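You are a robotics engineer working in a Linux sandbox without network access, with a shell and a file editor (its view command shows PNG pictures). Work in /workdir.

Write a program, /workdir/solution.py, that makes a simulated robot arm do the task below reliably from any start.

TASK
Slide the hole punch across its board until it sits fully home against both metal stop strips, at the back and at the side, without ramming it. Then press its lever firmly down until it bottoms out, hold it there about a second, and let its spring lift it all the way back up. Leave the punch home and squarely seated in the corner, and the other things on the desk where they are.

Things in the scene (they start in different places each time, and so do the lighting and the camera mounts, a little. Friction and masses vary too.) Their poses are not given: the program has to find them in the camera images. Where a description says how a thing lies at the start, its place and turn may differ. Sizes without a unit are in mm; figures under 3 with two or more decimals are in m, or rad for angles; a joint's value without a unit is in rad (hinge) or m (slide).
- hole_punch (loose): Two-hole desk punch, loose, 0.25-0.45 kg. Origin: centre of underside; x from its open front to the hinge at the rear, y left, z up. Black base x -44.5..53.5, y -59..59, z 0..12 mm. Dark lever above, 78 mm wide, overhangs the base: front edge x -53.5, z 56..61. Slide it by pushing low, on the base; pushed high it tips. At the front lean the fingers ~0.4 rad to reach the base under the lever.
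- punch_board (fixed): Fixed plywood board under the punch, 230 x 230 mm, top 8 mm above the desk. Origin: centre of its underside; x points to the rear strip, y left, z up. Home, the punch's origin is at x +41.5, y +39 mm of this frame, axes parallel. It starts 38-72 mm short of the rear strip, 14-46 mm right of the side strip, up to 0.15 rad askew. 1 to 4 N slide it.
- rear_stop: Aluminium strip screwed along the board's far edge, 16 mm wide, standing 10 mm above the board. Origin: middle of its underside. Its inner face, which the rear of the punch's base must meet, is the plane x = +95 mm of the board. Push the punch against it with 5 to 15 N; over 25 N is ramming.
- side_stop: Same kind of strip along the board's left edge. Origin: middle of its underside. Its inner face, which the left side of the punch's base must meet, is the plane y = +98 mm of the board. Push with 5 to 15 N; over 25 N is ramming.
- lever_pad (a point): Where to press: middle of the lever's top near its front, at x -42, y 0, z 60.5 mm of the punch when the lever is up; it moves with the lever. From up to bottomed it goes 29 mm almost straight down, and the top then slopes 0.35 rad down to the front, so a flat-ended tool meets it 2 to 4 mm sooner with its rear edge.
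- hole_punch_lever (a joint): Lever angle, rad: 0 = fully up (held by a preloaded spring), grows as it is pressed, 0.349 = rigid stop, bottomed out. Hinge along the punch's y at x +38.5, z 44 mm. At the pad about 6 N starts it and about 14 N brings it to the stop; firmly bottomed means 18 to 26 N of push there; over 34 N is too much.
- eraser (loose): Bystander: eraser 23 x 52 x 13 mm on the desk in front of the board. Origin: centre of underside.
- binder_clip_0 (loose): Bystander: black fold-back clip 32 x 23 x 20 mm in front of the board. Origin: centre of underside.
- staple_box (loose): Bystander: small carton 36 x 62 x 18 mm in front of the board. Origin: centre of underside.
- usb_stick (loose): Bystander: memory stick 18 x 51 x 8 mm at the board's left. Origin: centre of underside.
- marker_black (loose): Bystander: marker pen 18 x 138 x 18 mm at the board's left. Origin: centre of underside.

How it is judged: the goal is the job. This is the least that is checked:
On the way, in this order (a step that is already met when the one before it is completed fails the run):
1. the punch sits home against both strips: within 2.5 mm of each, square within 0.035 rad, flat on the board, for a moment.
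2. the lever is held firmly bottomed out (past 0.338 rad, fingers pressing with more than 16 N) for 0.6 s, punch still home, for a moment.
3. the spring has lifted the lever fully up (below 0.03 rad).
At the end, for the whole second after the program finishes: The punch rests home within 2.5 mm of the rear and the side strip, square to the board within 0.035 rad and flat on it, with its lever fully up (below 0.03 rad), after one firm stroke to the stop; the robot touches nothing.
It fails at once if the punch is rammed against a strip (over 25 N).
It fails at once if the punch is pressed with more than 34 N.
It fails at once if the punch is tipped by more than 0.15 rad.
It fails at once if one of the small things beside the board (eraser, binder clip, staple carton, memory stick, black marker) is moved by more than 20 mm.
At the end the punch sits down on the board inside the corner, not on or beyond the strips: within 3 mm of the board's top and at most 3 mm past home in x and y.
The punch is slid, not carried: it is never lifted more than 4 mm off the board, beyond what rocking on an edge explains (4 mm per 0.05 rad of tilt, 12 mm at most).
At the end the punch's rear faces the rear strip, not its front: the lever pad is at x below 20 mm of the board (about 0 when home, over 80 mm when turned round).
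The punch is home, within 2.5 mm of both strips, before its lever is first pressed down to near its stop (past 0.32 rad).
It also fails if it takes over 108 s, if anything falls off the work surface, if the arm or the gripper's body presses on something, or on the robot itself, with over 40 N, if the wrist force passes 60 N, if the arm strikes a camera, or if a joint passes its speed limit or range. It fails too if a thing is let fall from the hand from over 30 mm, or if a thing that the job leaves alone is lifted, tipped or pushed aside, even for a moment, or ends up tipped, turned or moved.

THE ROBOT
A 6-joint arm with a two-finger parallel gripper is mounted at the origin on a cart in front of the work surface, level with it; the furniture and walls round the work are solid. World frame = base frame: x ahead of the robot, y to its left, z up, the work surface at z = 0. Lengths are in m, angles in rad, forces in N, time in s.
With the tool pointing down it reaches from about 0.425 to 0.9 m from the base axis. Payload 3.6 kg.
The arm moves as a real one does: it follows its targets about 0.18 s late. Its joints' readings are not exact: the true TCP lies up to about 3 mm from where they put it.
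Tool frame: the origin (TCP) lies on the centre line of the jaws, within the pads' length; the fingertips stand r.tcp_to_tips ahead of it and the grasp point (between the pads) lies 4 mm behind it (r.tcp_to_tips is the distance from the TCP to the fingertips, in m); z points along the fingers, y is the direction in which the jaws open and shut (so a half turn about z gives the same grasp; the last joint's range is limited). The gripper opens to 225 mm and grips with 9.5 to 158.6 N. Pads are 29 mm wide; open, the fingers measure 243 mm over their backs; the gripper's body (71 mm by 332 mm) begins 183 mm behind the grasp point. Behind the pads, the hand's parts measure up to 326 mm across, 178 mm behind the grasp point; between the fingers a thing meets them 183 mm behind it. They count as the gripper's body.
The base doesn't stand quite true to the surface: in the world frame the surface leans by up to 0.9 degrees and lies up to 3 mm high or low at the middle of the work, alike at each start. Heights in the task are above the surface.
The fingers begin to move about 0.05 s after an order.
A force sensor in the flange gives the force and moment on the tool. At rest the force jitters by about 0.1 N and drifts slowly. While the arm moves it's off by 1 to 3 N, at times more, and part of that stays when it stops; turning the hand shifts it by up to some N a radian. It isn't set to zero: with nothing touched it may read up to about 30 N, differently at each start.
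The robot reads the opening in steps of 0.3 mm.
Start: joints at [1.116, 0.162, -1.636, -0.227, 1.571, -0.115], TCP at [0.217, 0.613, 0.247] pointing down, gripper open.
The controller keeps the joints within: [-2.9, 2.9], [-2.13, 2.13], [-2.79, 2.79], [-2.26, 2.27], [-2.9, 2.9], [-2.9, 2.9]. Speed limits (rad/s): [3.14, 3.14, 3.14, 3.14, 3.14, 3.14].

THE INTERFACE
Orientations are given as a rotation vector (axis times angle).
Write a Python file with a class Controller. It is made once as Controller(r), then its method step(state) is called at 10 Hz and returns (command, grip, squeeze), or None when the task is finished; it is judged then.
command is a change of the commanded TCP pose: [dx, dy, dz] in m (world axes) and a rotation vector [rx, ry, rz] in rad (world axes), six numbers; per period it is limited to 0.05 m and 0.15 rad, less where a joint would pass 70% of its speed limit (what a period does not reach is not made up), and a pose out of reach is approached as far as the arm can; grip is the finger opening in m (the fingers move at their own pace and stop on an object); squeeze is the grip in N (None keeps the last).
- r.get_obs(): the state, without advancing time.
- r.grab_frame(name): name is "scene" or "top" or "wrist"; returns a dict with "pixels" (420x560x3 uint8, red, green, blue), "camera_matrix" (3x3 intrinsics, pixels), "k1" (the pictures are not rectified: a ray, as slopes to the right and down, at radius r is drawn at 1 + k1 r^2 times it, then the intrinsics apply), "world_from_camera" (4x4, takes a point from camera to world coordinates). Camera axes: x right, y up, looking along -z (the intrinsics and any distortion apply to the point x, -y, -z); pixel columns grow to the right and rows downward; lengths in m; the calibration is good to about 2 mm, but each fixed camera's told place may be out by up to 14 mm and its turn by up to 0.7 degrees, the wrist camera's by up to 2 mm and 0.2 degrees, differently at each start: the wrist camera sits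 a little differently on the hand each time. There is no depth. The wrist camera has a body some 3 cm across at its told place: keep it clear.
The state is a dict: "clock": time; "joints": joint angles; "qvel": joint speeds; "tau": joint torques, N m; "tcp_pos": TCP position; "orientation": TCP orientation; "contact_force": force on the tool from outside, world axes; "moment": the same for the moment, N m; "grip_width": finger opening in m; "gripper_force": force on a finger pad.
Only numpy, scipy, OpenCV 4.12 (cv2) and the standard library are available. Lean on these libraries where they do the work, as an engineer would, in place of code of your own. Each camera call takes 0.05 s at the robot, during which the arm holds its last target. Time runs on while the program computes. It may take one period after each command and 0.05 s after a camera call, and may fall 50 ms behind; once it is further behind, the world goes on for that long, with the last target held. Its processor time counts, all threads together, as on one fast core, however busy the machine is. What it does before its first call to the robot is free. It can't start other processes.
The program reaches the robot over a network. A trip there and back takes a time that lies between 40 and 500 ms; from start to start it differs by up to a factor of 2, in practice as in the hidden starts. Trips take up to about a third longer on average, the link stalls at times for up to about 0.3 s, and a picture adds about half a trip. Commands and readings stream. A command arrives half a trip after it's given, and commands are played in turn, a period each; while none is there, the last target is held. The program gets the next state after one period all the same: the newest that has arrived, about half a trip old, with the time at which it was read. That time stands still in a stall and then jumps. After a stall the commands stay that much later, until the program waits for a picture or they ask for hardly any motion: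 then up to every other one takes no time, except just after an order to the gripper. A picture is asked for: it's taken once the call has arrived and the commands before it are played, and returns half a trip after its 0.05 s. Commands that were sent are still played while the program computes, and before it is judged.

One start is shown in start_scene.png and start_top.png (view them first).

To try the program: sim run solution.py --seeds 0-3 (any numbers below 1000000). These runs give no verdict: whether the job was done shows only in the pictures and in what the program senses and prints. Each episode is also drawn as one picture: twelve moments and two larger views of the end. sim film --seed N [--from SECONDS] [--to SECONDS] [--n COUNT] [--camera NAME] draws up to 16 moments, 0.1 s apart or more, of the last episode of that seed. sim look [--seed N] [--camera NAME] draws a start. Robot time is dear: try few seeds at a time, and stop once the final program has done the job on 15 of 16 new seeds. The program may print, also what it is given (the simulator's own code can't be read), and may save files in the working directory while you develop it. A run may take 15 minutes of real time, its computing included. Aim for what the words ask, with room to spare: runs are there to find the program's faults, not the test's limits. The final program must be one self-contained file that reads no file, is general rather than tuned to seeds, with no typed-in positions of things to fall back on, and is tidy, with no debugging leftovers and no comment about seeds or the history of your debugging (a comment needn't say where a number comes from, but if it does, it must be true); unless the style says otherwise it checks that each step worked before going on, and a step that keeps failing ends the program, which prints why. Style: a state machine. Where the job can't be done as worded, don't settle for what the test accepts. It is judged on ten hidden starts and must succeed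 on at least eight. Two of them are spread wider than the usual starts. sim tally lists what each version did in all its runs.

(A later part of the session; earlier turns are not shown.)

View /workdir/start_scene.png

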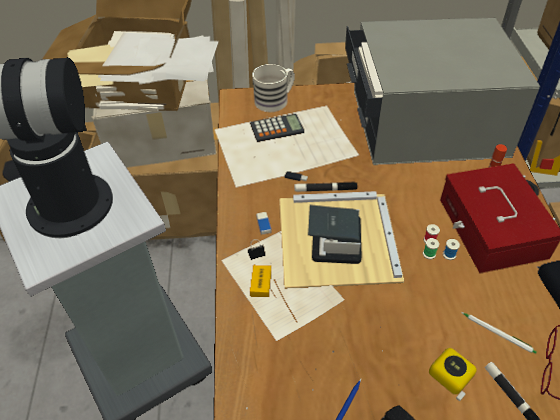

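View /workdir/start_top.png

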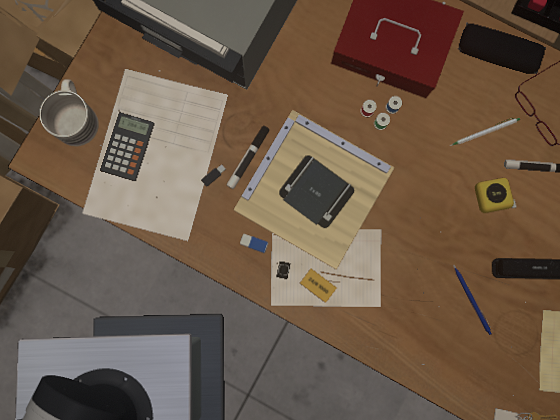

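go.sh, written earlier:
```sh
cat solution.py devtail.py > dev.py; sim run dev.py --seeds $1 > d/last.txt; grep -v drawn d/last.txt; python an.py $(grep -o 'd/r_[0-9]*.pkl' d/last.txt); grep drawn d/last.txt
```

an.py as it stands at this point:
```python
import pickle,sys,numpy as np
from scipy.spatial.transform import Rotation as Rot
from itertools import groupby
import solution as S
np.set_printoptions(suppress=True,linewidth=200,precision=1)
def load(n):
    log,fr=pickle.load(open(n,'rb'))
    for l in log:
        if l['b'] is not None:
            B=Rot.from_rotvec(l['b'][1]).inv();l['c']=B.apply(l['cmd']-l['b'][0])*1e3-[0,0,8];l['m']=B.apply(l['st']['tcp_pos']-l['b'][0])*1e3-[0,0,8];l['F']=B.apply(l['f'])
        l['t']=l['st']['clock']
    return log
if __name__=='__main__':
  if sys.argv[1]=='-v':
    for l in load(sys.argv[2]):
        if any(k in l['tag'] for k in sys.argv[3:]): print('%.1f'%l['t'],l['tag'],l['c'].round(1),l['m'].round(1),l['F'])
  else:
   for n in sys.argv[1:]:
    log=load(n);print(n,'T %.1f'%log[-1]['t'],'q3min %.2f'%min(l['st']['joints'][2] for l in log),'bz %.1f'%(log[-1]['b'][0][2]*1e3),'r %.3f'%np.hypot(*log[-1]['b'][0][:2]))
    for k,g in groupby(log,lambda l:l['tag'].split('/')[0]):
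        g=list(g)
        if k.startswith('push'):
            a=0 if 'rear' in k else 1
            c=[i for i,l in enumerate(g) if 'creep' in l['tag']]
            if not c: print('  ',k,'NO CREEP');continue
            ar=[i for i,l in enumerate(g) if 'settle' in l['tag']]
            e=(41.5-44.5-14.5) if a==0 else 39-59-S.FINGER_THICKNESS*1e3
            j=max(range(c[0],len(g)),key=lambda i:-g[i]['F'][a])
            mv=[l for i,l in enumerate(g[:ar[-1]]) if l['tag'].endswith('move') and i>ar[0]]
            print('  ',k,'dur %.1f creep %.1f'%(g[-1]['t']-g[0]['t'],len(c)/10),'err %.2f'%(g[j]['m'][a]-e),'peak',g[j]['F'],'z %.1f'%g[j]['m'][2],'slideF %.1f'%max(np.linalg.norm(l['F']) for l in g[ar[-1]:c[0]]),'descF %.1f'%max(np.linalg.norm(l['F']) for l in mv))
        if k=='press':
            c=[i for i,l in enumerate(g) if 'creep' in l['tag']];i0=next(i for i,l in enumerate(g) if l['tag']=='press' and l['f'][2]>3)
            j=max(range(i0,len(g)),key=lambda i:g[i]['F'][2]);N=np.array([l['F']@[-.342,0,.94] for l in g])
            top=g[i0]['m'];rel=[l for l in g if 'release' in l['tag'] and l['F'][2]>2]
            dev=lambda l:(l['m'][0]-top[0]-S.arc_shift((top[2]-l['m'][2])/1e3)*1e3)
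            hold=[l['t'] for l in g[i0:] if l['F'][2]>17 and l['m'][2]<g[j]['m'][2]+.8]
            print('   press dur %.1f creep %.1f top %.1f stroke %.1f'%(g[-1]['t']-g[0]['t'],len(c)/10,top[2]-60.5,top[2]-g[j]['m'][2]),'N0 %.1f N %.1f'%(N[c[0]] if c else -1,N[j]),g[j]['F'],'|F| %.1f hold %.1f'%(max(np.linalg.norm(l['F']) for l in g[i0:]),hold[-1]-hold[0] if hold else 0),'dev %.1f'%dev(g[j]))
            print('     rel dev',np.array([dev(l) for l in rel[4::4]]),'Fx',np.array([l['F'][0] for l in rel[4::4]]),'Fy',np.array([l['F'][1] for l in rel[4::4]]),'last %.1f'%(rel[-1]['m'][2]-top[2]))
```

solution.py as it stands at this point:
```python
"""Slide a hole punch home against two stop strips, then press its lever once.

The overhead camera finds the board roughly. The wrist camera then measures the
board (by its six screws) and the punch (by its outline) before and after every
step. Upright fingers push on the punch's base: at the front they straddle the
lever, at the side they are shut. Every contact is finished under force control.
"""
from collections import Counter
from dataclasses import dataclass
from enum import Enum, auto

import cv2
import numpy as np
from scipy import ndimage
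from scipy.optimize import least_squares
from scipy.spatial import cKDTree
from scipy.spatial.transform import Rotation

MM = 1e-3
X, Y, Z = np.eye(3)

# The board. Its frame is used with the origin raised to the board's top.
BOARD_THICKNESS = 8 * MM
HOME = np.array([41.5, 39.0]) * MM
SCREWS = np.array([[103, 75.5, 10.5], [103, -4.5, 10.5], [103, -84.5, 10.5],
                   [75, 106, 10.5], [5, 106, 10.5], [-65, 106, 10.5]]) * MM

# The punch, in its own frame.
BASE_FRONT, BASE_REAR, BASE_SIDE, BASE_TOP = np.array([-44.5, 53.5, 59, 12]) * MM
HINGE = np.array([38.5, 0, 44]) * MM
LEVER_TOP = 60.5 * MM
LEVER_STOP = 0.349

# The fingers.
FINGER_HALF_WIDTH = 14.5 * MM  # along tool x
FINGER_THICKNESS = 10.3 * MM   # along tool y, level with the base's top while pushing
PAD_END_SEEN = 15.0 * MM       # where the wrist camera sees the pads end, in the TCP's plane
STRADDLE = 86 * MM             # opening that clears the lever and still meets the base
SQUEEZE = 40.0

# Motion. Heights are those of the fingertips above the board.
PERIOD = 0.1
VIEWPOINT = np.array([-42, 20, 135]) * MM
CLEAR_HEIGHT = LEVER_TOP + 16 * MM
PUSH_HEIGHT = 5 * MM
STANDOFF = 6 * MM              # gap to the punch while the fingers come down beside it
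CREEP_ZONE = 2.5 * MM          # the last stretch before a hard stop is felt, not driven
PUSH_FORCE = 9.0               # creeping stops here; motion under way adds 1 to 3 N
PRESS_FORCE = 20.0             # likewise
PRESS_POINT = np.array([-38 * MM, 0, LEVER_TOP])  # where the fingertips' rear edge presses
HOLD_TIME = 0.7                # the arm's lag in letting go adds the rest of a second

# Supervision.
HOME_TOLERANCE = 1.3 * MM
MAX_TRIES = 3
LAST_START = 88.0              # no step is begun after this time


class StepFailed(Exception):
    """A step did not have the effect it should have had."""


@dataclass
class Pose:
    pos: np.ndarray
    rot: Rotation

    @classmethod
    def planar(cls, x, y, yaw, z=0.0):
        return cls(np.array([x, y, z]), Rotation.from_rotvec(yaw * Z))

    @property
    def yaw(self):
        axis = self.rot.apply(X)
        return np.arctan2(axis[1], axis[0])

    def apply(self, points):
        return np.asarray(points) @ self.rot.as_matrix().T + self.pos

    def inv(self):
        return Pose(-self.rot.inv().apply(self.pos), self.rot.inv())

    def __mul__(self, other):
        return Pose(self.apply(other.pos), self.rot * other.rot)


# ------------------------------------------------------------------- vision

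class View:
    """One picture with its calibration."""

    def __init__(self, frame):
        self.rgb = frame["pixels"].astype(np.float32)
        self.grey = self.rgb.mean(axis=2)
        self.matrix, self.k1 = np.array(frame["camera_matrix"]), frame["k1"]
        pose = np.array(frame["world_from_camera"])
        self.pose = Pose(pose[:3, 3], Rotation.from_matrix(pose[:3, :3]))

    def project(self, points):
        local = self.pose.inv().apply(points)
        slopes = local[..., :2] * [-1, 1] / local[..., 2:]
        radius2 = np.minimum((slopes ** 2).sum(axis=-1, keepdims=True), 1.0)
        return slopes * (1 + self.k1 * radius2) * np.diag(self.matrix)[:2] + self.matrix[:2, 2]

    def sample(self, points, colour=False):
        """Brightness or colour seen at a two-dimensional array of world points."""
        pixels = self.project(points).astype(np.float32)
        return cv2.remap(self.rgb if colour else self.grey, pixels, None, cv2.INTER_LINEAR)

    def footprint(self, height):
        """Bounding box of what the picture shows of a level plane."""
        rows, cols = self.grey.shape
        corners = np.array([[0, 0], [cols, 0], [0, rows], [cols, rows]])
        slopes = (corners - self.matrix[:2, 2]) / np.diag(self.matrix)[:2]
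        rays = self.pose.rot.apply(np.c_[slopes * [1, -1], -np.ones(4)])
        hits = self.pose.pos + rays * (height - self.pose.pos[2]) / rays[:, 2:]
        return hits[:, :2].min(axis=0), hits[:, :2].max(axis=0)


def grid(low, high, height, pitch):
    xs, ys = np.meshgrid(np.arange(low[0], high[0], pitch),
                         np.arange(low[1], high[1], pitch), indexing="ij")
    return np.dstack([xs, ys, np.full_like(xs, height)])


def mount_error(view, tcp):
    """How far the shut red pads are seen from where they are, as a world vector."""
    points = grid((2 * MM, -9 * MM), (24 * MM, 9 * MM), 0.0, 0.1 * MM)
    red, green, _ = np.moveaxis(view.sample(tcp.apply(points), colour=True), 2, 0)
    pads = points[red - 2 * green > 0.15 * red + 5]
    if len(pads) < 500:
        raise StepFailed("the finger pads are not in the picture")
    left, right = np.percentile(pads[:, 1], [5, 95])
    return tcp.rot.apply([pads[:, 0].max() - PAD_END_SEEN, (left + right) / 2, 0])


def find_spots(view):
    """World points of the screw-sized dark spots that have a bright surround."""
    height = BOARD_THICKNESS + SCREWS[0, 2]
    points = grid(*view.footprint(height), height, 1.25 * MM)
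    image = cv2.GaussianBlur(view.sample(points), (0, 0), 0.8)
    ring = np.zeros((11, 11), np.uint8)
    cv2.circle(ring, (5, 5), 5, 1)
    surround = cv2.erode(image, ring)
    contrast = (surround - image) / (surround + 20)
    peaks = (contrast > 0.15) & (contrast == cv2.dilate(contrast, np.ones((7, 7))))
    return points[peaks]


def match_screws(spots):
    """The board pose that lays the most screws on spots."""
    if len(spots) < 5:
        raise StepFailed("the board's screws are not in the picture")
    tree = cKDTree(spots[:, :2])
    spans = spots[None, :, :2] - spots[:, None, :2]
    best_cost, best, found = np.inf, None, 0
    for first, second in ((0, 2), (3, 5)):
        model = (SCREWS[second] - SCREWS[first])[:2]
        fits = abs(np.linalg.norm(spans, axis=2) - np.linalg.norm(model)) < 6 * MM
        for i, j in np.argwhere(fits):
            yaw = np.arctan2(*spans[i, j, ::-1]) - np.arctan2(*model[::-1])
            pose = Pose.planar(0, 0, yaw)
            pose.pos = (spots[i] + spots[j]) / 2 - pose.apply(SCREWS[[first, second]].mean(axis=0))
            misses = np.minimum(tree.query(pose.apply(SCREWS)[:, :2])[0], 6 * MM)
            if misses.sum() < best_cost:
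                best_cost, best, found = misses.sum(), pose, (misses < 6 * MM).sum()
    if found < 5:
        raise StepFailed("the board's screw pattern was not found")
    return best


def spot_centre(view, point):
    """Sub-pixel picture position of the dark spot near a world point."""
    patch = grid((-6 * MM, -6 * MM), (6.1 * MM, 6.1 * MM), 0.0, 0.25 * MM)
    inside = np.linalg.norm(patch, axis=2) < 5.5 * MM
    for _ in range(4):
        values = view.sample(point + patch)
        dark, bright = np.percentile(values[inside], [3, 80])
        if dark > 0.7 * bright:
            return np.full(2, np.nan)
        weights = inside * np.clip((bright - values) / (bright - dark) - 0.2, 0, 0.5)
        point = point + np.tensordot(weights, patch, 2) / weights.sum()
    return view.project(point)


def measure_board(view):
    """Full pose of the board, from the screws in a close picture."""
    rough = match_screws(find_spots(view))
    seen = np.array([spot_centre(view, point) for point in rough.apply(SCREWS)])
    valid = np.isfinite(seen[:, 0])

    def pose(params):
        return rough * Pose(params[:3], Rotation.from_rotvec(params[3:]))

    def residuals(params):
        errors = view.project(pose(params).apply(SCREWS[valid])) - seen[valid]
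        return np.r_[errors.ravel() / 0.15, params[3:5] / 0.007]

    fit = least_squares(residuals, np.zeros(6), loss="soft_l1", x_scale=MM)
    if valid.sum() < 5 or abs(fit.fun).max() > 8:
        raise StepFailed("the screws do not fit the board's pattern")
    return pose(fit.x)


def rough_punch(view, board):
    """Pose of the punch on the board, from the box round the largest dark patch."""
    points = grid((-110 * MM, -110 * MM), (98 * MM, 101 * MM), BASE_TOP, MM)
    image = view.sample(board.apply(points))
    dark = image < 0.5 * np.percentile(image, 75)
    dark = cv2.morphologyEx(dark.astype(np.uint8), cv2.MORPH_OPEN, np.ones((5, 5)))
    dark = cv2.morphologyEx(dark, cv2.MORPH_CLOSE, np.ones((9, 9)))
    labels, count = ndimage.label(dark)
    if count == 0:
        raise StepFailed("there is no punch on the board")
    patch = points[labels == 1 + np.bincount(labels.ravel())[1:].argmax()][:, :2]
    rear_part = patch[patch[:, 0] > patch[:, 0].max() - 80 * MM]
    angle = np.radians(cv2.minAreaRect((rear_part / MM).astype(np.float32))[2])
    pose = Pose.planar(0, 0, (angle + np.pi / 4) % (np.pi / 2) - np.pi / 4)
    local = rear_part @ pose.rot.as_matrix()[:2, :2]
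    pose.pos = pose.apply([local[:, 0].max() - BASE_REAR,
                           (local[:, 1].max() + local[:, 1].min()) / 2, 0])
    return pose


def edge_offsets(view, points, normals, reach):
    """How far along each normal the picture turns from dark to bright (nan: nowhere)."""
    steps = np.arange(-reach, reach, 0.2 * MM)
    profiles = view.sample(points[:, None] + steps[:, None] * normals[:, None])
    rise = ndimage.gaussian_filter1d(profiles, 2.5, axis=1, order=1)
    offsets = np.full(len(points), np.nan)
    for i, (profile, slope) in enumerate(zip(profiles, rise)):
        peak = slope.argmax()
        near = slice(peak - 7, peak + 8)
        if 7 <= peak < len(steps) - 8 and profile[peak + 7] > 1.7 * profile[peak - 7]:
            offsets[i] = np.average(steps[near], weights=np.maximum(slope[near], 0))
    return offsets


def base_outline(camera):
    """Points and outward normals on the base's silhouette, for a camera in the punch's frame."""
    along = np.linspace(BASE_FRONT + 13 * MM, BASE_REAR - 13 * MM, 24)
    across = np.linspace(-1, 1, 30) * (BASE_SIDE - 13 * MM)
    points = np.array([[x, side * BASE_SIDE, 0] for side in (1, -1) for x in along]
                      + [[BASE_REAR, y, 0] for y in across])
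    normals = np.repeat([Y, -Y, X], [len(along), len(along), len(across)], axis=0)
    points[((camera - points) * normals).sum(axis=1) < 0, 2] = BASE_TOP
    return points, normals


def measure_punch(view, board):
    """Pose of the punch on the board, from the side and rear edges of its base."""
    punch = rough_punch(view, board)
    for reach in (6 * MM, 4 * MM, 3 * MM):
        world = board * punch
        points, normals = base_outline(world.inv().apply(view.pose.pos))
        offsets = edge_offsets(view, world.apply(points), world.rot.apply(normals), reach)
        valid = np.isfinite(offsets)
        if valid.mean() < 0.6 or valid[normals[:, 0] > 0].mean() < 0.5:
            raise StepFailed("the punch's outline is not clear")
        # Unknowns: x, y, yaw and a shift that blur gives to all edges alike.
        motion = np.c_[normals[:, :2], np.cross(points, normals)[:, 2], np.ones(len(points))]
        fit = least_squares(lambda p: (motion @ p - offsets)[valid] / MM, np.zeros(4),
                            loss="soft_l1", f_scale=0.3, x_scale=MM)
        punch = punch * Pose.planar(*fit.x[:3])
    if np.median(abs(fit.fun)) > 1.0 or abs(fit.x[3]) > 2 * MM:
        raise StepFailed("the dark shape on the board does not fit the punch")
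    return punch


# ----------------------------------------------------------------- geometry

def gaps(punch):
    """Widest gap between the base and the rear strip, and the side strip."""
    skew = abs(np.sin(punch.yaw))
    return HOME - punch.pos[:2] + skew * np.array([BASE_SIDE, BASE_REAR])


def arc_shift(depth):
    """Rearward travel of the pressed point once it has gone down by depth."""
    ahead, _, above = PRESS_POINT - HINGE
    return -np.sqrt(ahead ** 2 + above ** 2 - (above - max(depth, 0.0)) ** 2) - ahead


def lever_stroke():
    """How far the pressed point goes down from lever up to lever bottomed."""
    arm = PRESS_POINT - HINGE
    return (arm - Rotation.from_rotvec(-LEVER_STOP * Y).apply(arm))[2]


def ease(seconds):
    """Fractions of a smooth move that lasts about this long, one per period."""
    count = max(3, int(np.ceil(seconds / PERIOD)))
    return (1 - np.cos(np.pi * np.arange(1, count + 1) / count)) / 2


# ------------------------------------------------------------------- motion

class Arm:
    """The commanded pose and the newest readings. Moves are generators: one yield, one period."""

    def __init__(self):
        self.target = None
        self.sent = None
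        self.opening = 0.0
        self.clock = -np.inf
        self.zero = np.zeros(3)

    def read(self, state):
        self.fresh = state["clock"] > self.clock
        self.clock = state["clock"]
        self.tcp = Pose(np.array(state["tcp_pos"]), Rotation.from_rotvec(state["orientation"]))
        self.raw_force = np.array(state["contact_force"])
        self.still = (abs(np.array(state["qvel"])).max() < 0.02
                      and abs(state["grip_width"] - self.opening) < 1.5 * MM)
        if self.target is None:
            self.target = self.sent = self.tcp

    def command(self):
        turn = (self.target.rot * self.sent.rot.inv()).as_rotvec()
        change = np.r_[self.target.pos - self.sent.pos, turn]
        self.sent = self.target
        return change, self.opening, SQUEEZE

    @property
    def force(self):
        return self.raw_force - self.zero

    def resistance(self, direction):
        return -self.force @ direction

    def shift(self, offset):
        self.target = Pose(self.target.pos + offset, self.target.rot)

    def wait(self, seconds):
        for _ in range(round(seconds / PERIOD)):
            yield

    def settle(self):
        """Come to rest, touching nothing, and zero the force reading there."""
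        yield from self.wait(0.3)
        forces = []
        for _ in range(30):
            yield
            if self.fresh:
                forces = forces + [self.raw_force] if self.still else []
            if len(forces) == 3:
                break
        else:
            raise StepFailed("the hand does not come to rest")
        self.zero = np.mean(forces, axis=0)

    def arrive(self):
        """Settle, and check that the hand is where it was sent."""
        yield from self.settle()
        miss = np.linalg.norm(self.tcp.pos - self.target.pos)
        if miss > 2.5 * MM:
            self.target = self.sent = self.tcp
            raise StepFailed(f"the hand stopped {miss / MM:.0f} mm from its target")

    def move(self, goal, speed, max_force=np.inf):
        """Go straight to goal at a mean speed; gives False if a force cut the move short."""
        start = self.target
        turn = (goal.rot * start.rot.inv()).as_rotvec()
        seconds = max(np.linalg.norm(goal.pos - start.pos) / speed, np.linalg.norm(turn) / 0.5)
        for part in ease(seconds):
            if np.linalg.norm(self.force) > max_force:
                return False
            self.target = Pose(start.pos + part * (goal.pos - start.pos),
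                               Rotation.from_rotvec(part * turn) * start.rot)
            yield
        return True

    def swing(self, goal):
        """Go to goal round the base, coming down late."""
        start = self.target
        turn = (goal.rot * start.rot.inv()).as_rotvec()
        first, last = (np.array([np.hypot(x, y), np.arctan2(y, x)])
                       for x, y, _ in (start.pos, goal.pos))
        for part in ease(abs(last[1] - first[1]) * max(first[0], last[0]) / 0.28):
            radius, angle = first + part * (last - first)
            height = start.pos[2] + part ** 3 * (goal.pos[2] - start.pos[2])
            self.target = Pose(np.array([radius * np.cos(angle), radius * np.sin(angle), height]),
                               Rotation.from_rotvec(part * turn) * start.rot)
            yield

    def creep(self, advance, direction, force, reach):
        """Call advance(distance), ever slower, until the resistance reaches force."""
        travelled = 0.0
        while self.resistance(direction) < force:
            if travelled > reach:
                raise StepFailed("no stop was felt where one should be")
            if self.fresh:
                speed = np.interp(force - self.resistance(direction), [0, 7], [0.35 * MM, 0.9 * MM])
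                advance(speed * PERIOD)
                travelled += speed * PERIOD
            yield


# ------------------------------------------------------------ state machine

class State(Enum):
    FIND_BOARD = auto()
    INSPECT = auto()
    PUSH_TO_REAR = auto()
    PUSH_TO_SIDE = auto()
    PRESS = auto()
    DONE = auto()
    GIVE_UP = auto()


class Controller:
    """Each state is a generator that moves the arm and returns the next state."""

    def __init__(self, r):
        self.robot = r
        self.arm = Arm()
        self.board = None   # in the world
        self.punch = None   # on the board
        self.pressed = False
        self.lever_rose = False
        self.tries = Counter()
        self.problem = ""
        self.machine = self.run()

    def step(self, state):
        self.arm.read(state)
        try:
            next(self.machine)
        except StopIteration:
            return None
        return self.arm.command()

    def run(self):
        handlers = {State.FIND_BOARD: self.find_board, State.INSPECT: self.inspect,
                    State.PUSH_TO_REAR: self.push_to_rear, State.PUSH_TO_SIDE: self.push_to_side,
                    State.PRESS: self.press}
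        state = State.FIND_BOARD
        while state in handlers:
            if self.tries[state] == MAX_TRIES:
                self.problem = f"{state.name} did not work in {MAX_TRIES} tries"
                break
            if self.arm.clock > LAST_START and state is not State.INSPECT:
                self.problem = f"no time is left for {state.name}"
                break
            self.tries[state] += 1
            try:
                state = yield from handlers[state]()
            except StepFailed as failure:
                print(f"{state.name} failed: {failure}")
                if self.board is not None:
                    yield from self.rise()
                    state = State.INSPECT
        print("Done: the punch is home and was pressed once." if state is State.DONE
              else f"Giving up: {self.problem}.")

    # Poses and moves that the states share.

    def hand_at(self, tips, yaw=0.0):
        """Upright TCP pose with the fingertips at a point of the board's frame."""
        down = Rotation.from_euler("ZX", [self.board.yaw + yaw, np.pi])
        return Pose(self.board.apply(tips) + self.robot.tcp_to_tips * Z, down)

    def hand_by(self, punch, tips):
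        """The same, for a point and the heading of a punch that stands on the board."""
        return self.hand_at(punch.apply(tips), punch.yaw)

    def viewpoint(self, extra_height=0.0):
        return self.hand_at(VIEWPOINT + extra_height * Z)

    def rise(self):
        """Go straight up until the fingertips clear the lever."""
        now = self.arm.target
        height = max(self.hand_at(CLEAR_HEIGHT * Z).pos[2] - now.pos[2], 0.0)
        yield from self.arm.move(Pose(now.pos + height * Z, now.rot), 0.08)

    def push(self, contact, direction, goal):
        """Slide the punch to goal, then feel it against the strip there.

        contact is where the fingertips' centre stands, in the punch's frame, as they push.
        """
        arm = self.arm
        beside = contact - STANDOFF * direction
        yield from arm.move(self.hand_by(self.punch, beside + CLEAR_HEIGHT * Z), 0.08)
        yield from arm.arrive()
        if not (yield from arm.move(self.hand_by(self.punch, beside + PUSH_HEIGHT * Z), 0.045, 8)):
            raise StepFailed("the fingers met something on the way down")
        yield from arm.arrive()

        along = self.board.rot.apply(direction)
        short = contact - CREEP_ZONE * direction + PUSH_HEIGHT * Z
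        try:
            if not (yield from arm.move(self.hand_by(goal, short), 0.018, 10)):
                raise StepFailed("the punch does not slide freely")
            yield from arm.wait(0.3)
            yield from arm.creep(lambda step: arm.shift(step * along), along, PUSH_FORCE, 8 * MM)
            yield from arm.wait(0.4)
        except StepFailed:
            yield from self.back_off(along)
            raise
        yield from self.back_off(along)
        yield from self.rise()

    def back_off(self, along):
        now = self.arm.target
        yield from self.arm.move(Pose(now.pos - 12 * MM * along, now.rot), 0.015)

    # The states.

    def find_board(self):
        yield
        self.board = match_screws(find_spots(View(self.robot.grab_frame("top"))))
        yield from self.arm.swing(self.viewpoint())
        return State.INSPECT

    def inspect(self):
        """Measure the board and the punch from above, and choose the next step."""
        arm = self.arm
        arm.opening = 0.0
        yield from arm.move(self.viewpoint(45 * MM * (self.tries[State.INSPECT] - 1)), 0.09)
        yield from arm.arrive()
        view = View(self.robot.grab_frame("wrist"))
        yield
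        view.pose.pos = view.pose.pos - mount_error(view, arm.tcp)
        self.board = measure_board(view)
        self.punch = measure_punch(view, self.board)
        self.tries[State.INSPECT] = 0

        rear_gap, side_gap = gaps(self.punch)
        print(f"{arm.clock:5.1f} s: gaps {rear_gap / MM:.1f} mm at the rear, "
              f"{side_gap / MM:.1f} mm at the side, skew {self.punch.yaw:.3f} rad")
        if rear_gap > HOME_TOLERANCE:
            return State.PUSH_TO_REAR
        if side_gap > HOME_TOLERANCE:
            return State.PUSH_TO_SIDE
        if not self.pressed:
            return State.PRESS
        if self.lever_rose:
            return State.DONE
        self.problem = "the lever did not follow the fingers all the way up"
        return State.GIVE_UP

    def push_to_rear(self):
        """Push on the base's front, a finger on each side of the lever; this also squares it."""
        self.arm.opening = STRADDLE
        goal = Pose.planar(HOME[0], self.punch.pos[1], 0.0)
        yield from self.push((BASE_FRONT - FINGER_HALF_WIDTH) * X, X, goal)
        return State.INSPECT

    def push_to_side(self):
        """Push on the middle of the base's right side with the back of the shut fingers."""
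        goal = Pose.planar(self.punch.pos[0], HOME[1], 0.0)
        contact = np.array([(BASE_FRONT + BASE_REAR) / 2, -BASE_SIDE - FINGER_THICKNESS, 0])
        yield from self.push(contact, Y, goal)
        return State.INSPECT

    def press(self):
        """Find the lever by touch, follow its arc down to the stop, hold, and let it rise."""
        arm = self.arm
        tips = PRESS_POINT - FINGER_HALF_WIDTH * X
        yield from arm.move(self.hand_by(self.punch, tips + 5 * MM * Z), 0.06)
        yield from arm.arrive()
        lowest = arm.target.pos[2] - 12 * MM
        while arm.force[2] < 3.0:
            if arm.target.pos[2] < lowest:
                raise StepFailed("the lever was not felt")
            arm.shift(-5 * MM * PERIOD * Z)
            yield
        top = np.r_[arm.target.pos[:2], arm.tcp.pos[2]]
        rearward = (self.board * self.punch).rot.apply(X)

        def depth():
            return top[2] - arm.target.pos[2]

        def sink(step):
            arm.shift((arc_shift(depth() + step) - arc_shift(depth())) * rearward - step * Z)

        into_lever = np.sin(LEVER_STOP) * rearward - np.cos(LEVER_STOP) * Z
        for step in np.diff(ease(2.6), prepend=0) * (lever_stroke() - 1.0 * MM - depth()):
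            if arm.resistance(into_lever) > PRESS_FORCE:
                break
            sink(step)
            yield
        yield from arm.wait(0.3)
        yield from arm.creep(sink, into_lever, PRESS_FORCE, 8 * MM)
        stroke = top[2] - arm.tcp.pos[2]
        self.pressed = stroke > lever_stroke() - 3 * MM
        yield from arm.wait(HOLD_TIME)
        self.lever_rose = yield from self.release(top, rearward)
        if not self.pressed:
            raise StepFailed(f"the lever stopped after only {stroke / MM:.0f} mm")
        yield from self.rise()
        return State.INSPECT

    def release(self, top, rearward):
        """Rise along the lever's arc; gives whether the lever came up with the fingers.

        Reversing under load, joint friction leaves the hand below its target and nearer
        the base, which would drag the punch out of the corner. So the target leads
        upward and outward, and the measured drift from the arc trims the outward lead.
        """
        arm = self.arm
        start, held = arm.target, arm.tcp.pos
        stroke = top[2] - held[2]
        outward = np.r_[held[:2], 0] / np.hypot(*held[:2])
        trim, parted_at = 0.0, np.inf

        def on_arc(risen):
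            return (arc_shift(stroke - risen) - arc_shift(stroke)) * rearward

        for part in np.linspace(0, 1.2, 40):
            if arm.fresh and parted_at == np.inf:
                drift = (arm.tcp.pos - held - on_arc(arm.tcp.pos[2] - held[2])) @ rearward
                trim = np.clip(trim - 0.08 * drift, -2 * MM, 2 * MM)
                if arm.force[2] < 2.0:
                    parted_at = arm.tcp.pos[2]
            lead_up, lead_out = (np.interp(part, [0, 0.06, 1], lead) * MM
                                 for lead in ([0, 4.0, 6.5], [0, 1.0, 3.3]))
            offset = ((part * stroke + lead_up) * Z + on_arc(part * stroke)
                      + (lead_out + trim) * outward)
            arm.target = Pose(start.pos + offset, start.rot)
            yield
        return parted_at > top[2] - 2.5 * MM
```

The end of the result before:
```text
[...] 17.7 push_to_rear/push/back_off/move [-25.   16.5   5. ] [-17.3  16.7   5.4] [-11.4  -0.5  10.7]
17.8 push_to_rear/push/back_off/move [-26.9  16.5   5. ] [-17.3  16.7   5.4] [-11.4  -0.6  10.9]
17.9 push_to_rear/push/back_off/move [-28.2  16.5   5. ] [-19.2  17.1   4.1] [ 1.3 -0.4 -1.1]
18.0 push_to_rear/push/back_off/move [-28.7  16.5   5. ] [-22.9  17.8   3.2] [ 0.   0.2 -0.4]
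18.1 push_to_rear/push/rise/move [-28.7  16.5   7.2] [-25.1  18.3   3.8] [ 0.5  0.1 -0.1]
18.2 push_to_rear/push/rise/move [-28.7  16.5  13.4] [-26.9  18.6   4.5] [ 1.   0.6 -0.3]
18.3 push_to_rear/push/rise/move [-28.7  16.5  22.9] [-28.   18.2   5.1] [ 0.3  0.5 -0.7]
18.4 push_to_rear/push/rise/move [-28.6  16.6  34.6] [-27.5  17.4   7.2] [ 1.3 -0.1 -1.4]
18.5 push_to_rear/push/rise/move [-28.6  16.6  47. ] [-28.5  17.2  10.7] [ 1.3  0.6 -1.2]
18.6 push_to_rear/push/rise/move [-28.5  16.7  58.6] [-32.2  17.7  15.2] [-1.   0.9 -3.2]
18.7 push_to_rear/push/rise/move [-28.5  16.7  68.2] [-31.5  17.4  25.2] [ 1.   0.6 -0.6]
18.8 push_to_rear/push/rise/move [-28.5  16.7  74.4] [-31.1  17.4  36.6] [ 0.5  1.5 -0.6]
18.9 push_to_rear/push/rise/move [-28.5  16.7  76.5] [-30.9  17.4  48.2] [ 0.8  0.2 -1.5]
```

```bash
cd /workdir; python - <<'E'
s=open('solution.py').read()
a=s.index('    def settle(self):');b=s.index('    def move(self')
s=s[:a]+'''    def arrive(self):
        """Wait until the hand rests at its target, and zero the force reading there."""
        forces = []
        for _ in range(35):
            yield
            miss = np.linalg.norm(self.tcp.pos - self.target.pos)
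            if self.fresh:
                forces = forces + [self.raw_force] if self.still and miss < 2 * MM else []
            if len(forces) == 3:
                self.zero = np.mean(forces, axis=0)
                return
        self.target = self.sent = self.tcp
        raise StepFailed(f"the hand did not come to rest at its target ({miss / MM:.0f} mm off)")

'''+s[b:]
a=s.index('        lowest = arm.target');b=s.index('        rearward = (self.board')
s=s[:a]+'''        top = yield from self.touch_lever()
'''+s[b:]
s=s.replace('''    def release(self, top''','''    def touch_lever(self):
        """Go down until the lever is felt; gives the TCP's last place before that."""
        arm = self.arm
        lowest = arm.target.pos[2] - 13 * MM
        height = arm.tcp.pos[2]
        while arm.force[2] < 3.0:
            if arm.target.pos[2] < lowest:
                raise StepFailed("the lever was not felt")
            if arm.fresh:
                height = arm.tcp.pos[2]
                arm.shift(-4 * MM * PERIOD * Z)
            yield
        return np.r_[arm.target.pos[:2], height]

    def release(self, top''')
s=s.replace("return np.r_[arm.target.pos[:2], height]","return height").replace("gives the TCP's last place before that","gives the TCP's last height before that").replace("top[2]","top")
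s=s.replace("(lever_stroke() - 1.0 * MM - depth())","(lever_stroke() - depth())")
s=s.replace("Pose(now.pos - 12 * MM * along, now.rot)","Pose(now.pos - 12 * MM * along + 2 * MM * Z, now.rot)")
open('solution.py','w').write(s)
E
sed -i "s/l\['tag'\]=='press' and l\['f'\]\[2\]>3/l['tag']=='press' and l['f'][2]>3/; s/'settle' in/'arrive' in/" an.py; bash go.sh 10-15
```

```text
seed 10: ran (55.84 s)
  peaks (forces smoothed over 0.04 s; joint_speed as a share of its limit): {'wrist_N': 24.28, 'joint_speed': 0.22}
  printed:
      5.9 s: gaps 59.8 mm at the rear, 47.0 mm at the side, skew 0.103 rad
     21.1 s: gaps -0.4 mm at the rear, 40.8 mm at the side, skew -0.000 rad
     37.5 s: gaps -0.0 mm at the rear, 0.1 mm at the side, skew 0.001 rad
     54.4 s: gaps -0.3 mm at the rear, 0.0 mm at the side, skew 0.000 rad
    Done: the punch is home and was pressed once.
    d/r_1799215743581178863.pkl
seed 11: ran (55.54 s, 0.1 s of it while the program computed)
  peaks (forces smoothed over 0.04 s; joint_speed as a share of its limit): {'wrist_N': 24.91, 'joint_speed': 0.21}
  printed:
      5.9 s: gaps 72.6 mm at the rear, 22.3 mm at the side, skew -0.110 rad
     22.3 s: gaps -0.4 mm at the rear, 15.9 mm at the side, skew 0.002 rad
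     37.1 s: gaps 0.1 mm at the rear, -0.1 mm at the side, skew 0.001 rad
     54.1 s: gaps -0.2 mm at the rear, -0.1 mm at the side, skew 0.001 rad
    Done: the punch is home and was pressed once.
    d/r_1799215742195493683.pkl
seed 12: ran (57.23 s, 0.11 s of it while the program computed)
  peaks (forces smoothed over 0.04 s; joint_speed as a share of its limit): {'wrist_N': 24.76, 'joint_speed': 0.22}
  printed:
      5.9 s: gaps 66.0 mm at the rear, 44.6 mm at the side, skew -0.116 rad
     20.8 s: gaps -0.1 mm at the rear, 38.3 mm at the side, skew -0.001 rad
     38.2 s: gaps -0.1 mm at the rear, 0.1 mm at the side, skew 0.001 rad
     55.8 s: gaps 0.1 mm at the rear, 0.1 mm at the side, skew 0.002 rad
    Done: the punch is home and was pressed once.
    d/r_1799215743684765051.pkl
seed 13: ran (54.85 s, 0.07 s of it while the program computed)
  peaks (forces smoothed over 0.04 s; joint_speed as a share of its limit): {'wrist_N': 24.82, 'joint_speed': 0.21}
  printed:
      5.7 s: gaps 55.9 mm at the rear, 47.0 mm at the side, skew -0.055 rad
     20.1 s: gaps -0.2 mm at the rear, 44.0 mm at the side, skew -0.001 rad
     36.1 s: gaps 0.1 mm at the rear, 0.0 mm at the side, skew 0.001 rad
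     53.4 s: gaps -0.0 mm at the rear, 0.1 mm at the side, skew -0.002 rad
    Done: the punch is home and was pressed once.
    d/r_1799215740344229880.pkl
seed 14: ran (51.95 s)
  peaks (forces smoothed over 0.04 s; joint_speed as a share of its limit): {'wrist_N': 24.21, 'joint_speed': 0.22}
  printed:
      5.3 s: gaps 53.2 mm at the rear, 31.7 mm at the side, skew 0.064 rad
     19.8 s: gaps -0.4 mm at the rear, 27.8 mm at the side, skew 0.000 rad
     33.6 s: gaps 0.0 mm at the rear, 0.0 mm at the side, skew 0.001 rad
     50.5 s: gaps -0.1 mm at the rear, -0.0 mm at the side, skew -0.000 rad
    Done: the punch is home and was pressed once.
    d/r_1799215790623823209.pkl
seed 15: ran (53.98 s)
  peaks (forces smoothed over 0.04 s; joint_speed as a share of its limit): {'wrist_N': 24.71, 'joint_speed': 0.22}
  printed:
      5.7 s: gaps 54.5 mm at the rear, 43.6 mm at the side, skew -0.046 rad
     20.2 s: gaps -0.2 mm at the rear, 40.6 mm at the side, skew -0.000 rad
     35.3 s: gaps -0.2 mm at the rear, 0.1 mm at the side, skew 0.001 rad
     52.6 s: gaps -0.1 mm at the rear, 0.1 mm at the side, skew 0.001 rad
    Done: the punch is home and was pressed once.
    d/r_1799215794212924546.pkl
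6 run
d/r_1799215743581178863.pkl T 54.4 q3min -2.47 bz 2.7 r 0.562
   push_to_rear dur 13.3 creep 3.9 err 0.37 peak [-11.9   0.3  12.4] z 5.5 slideF 3.2 descF 1.8
   push_to_side dur 13.9 creep 4.6 err -0.26 peak [-0.5 -9.4 -1.2] z 5.8 slideF 3.1 descF 1.9
   press dur 15.1 creep 4.1 top 2.2 stroke 28.7 N0 16.1 N 22.9 [-13.2   4.1  19.6] |F| 24.0 hold 1.1 dev 0.4
     rel dev [ 0.3 -0.1 -0.   0.1  0.1  0.2  0.2  0.2  0.2] Fx [-13.4   3.8   3.1   1.5   0.6   0.1  -0.6  -1.5  -2.5] Fy [ 4.1 -1.7 -2.8 -3.5 -3.8 -3.4 -2.9 -1.5 -4.1] last -0.0
d/r_1799215742195493683.pkl T 54.1 q3min -2.52 bz 3.5 r 0.560
   push_to_rear dur 14.5 creep 4.4 err 0.72 peak [-11.5  -0.5  10.8] z 5.3 slideF 2.6 descF 1.2
   push_to_side dur 12.3 creep 4.4 err 0.44 peak [-1.8 -9.2  0.9] z 5.8 slideF 2.4 descF 1.7
   press dur 15.1 creep 4.1 top 2.2 stroke 28.7 N0 15.5 N 23.3 [-13.3   3.5  19.9] |F| 24.4 hold 1.2 dev 0.4
     rel dev [ 0.4 -0.1 -0.   0.1  0.2  0.2  0.2  0.2  0.2] Fx [-13.5   4.7   3.8   2.6   1.7   0.8  -0.2  -1.8  -2.8] Fy [ 3.5 -0.3 -0.6 -1.3 -1.9 -1.7 -1.7 -3.7 -4. ] last -0.3
d/r_1799215743684765051.pkl T 55.8 q3min -2.45 bz 5.6 r 0.577
   push_to_rear dur 13.0 creep 3.2 err -0.32 peak [-12.6  -0.4  11.3] z 5.4 slideF 2.5 descF 1.4
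   push_to_side dur 14.9 creep 5.5 err 0.10 peak [ 1.2 -9.4 -1.7] z 5.8 slideF 1.8 descF 2.0
   press dur 15.5 creep 3.9 top -0.1 stroke 28.5 N0 16.2 N 23.8 [-9.7  2.8 21.8] |F| 25.0 hold 1.2 dev 0.3
     rel dev [ 0.3 -0.2 -0.1  0.   0.   0.1  0.1  0.1  0.2] Fx [-14.3   3.4   2.4   1.6   0.   -0.9  -1.9  -2.8  -3.7] Fy [ 3.5  0.1 -1.8 -2.2 -2.4 -2.6 -2.2 -1.2 -3.1] last 0.1
d/r_1799215740344229880.pkl T 53.4 q3min -2.54 bz 5.1 r 0.535
   push_to_rear dur 12.5 creep 2.9 err -0.60 peak [-11.6   0.9  10.4] z 5.3 slideF 2.2 descF 1.4
   push_to_side dur 13.5 creep 3.7 err 0.06 peak [-0.3 -9.9 -1.4] z 5.6 slideF 2.2 descF 1.9
   press dur 15.3 creep 3.7 top 0.4 stroke 28.5 N0 16.3 N 23.5 [-6.2  1.8 22.7] |F| 24.4 hold 1.2 dev 0.2
     rel dev [ 0.3 -0.2 -0.1 -0.   0.   0.1  0.1  0.1  0.2] Fx [-12.6   4.5   2.9   1.4   0.7  -0.5  -0.3  -1.7  -1.5] Fy [ 3.3 -2.5 -3.4 -4.5 -4.8 -4.7 -3.3 -2.3 -3.3] last -0.3
d/r_1799215790623823209.pkl T 50.5 q3min -2.60 bz 4.6 r 0.509
   push_to_rear dur 12.6 creep 3.4 err -0.29 peak [-10.5   1.5   9.9] z 5.3 slideF 1.7 descF 1.2
   push_to_side dur 11.5 creep 3.0 err -0.55 peak [-1.6 -9.9 -1.4] z 5.8 slideF 1.8 descF 1.8
   press dur 15.1 creep 3.8 top 0.8 stroke 28.6 N0 15.9 N 23.7 [-10.4   3.3  21.4] |F| 24.1 hold 1.1 dev 0.3
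     rel dev [ 0.3 -0.1  0.   0.1  0.1  0.1  0.1  0.2] Fx [-10.4   2.2   1.6   0.4  -0.6  -1.1  -1.8  -2.9] Fy [ 3.3 -3.  -4.6 -5.  -4.9 -4.9 -3.5 -5.3] last -0.8
d/r_1799215794212924546.pkl T 52.6 q3min -2.52 bz 5.2 r 0.544
   push_to_rear dur 12.7 creep 3.4 err -0.09 peak [-11.2   0.2  11. ] z 5.4 slideF 2.9 descF 1.9
   push_to_side dur 12.7 creep 3.4 err -0.16 peak [-0.5 -9.8 -1.4] z 5.6 slideF 3.0 descF 1.4
   press dur 15.4 creep 3.9 top 0.1 stroke 28.5 N0 16.2 N 23.1 [-13.8   4.4  19.5] |F| 24.3 hold 1.1 dev 0.4
     rel dev [ 0.3 -0.2 -0.1 -0.   0.   0.1  0.1  0.1  0. ] Fx [-13.7   3.4   2.7   1.6   1.   -0.5  -0.9  -2.7  -2.9] Fy [ 4.6  0.4 -0.6 -1.1 -1.8 -1.5 -1.  -2.5 -2.6] last -0.8
seed 10 drawn, picture: /workdir/pics/film_19_10.png
seed 11 drawn, picture: /workdir/pics/film_19_11.png
seed 12 drawn, picture: /workdir/pics/film_19_12.png
seed 13 drawn, picture: /workdir/pics/film_19_13.png
seed 14 drawn, picture: /workdir/pics/film_19_14.png
seed 15 drawn, picture: /workdir/pics/film_19_15.png
```

```bash
cd /workdir; cat > chk.py <<'E'
from solution import *
import pickle,sys
rng=np.random.default_rng(0);ims=[]
def degrade(f,g,n,b):
    p=f['pixels'].astype(np.float32)*g
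    if b: p=cv2.GaussianBlur(p,(0,0),b)
    return dict(f,pixels=np.clip(p+rng.normal(0,n,p.shape),0,255).astype(np.uint8))
for n in sys.argv[1:]:
    log,fr=pickle.load(open(n,'rb'));top=fr[0][1];out=[]
    ref=match_screws(find_spots(View(top)));v=View(fr[1][1]);b0=measure_board(v);p0=measure_punch(v,b0)
    for g,nz,bl in((.45,3,0),(1.5,2,0),(1,6,0),(.7,3,.8)):
        try:
            e=np.linalg.norm(match_screws(find_spots(View(degrade(top,g,nz,bl)))).pos-ref.pos)*1e3
        except StepFailed: e=-1
        try:
            v=View(degrade(fr[1][1],g,nz,bl));b=measure_board(v);e2=np.linalg.norm((b*measure_punch(v,b)).pos-(b0*p0).pos)*1e3
            v=View(degrade(fr[-1][1],g,nz,bl));e3=gaps(measure_punch(v,measure_board(v))).max()*1e3
        except StepFailed as x: e2=e3=-1;print(x)
        out.append('%.0f/%.1f/%.1f'%(e,e2,e3))
    print(n,out)
    P=b0.apply(grid((-.19,-.14),(.13,.21),0,.001)[::-1,::-1]);a,c=[View(fr[i][1]).sample(P,True) for i in(1,-1)]
    ims.append(np.vstack([a,c,np.clip(abs(a-c)*2,0,255)]))
cv2.imwrite('m.png',np.hstack(ims[:6]).astype(np.uint8)[...,::-1])
E
python chk.py $(grep -o 'd/r_[0-9]*.pkl' d/last.txt)
sed 's/+ (lead_out + trim) \* outward)/- 1.0 * MM * min(part * 3, 1) * outward)/' solution.py | cat - devtail.py > drag.py; sim run drag.py --seeds 1 | tee d/drag.txt; python an.py $(grep -o 'd/r_[0-9]*.pkl' d/drag.txt)
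```

View /workdir/m.png

```text
d/r_1799215743581178863.pkl ['1/0.0/0.0', '1/0.0/0.0', '0/0.0/0.0', '1/0.1/0.1']
d/r_1799215742195493683.pkl ['0/0.0/-0.1', '0/0.0/-0.1', '0/0.0/-0.1', '0/0.1/-0.1']
d/r_1799215743684765051.pkl ['0/0.0/0.1', '0/0.0/0.1', '0/0.0/0.1', '0/0.0/0.1']
d/r_1799215740344229880.pkl ['0/0.1/0.1', '0/0.0/0.1', '0/0.0/0.1', '0/0.0/0.1']
d/r_1799215790623823209.pkl ['0/0.1/0.0', '0/0.0/-0.0', '0/0.0/-0.0', '0/0.1/-0.0']
d/r_1799215794212924546.pkl ['0/0.0/0.1', '0/0.0/0.1', '0/0.0/0.1', '0/0.1/0.1']
seed 1: ran (67.23 s)
  peaks (forces smoothed over 0.04 s; joint_speed as a share of its limit): {'wrist_N': 25.05, 'joint_speed': 0.22}
  printed:
      5.8 s: gaps 62.2 mm at the rear, 33.7 mm at the side, skew -0.028 rad
     21.0 s: gaps -0.5 mm at the rear, 31.8 mm at the side, skew -0.001 rad
     37.1 s: gaps -0.3 mm at the rear, 0.0 mm at the side, skew -0.000 rad
     54.0 s: gaps 7.4 mm at the rear, 5.5 mm at the side, skew -0.058 rad
     65.8 s: gaps 0.4 mm at the rear, 0.9 mm at the side, skew -0.000 rad
    Done: the punch is home and was pressed once.
    d/r_1799215901288155730.pkl
seed 1 drawn, picture: /workdir/pics/film_20_1.png
1 run
d/r_1799215901288155730.pkl T 65.8 q3min -2.54 bz 3.8 r 0.537
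   push_to_rear dur 13.5 creep 3.7 err 0.14 peak [-9.9  2.7 10.2] z 5.4 slideF 3.3 descF 1.3
   push_to_side dur 13.7 creep 4.9 err -0.40 peak [ 0.3 -9.4 -2. ] z 6.1 slideF 2.8 descF 2.1
   press dur 15.1 creep 4.0 top 1.0 stroke 28.4 N0 15.5 N 22.4 [-9.3  7.9 20.4] |F| 24.8 hold 1.2 dev 0.5
     rel dev [ 0.5 -0.6 -1.1 -1.7 -2.1 -2.5 -2.9 -3.5] Fx [-9.3  4.8  4.7  3.4  2.8  2.3  2.   1.4] Fy [ 7.9 -6.4 -7.9 -9.1 -8.5 -7.7 -7.1 -3.9] last -1.4
   push_to_rear dur 10.0 creep 3.6 err 0.20 peak [-10.4   1.8  10. ] z 5.4 slideF 1.5 descF 1.5
```

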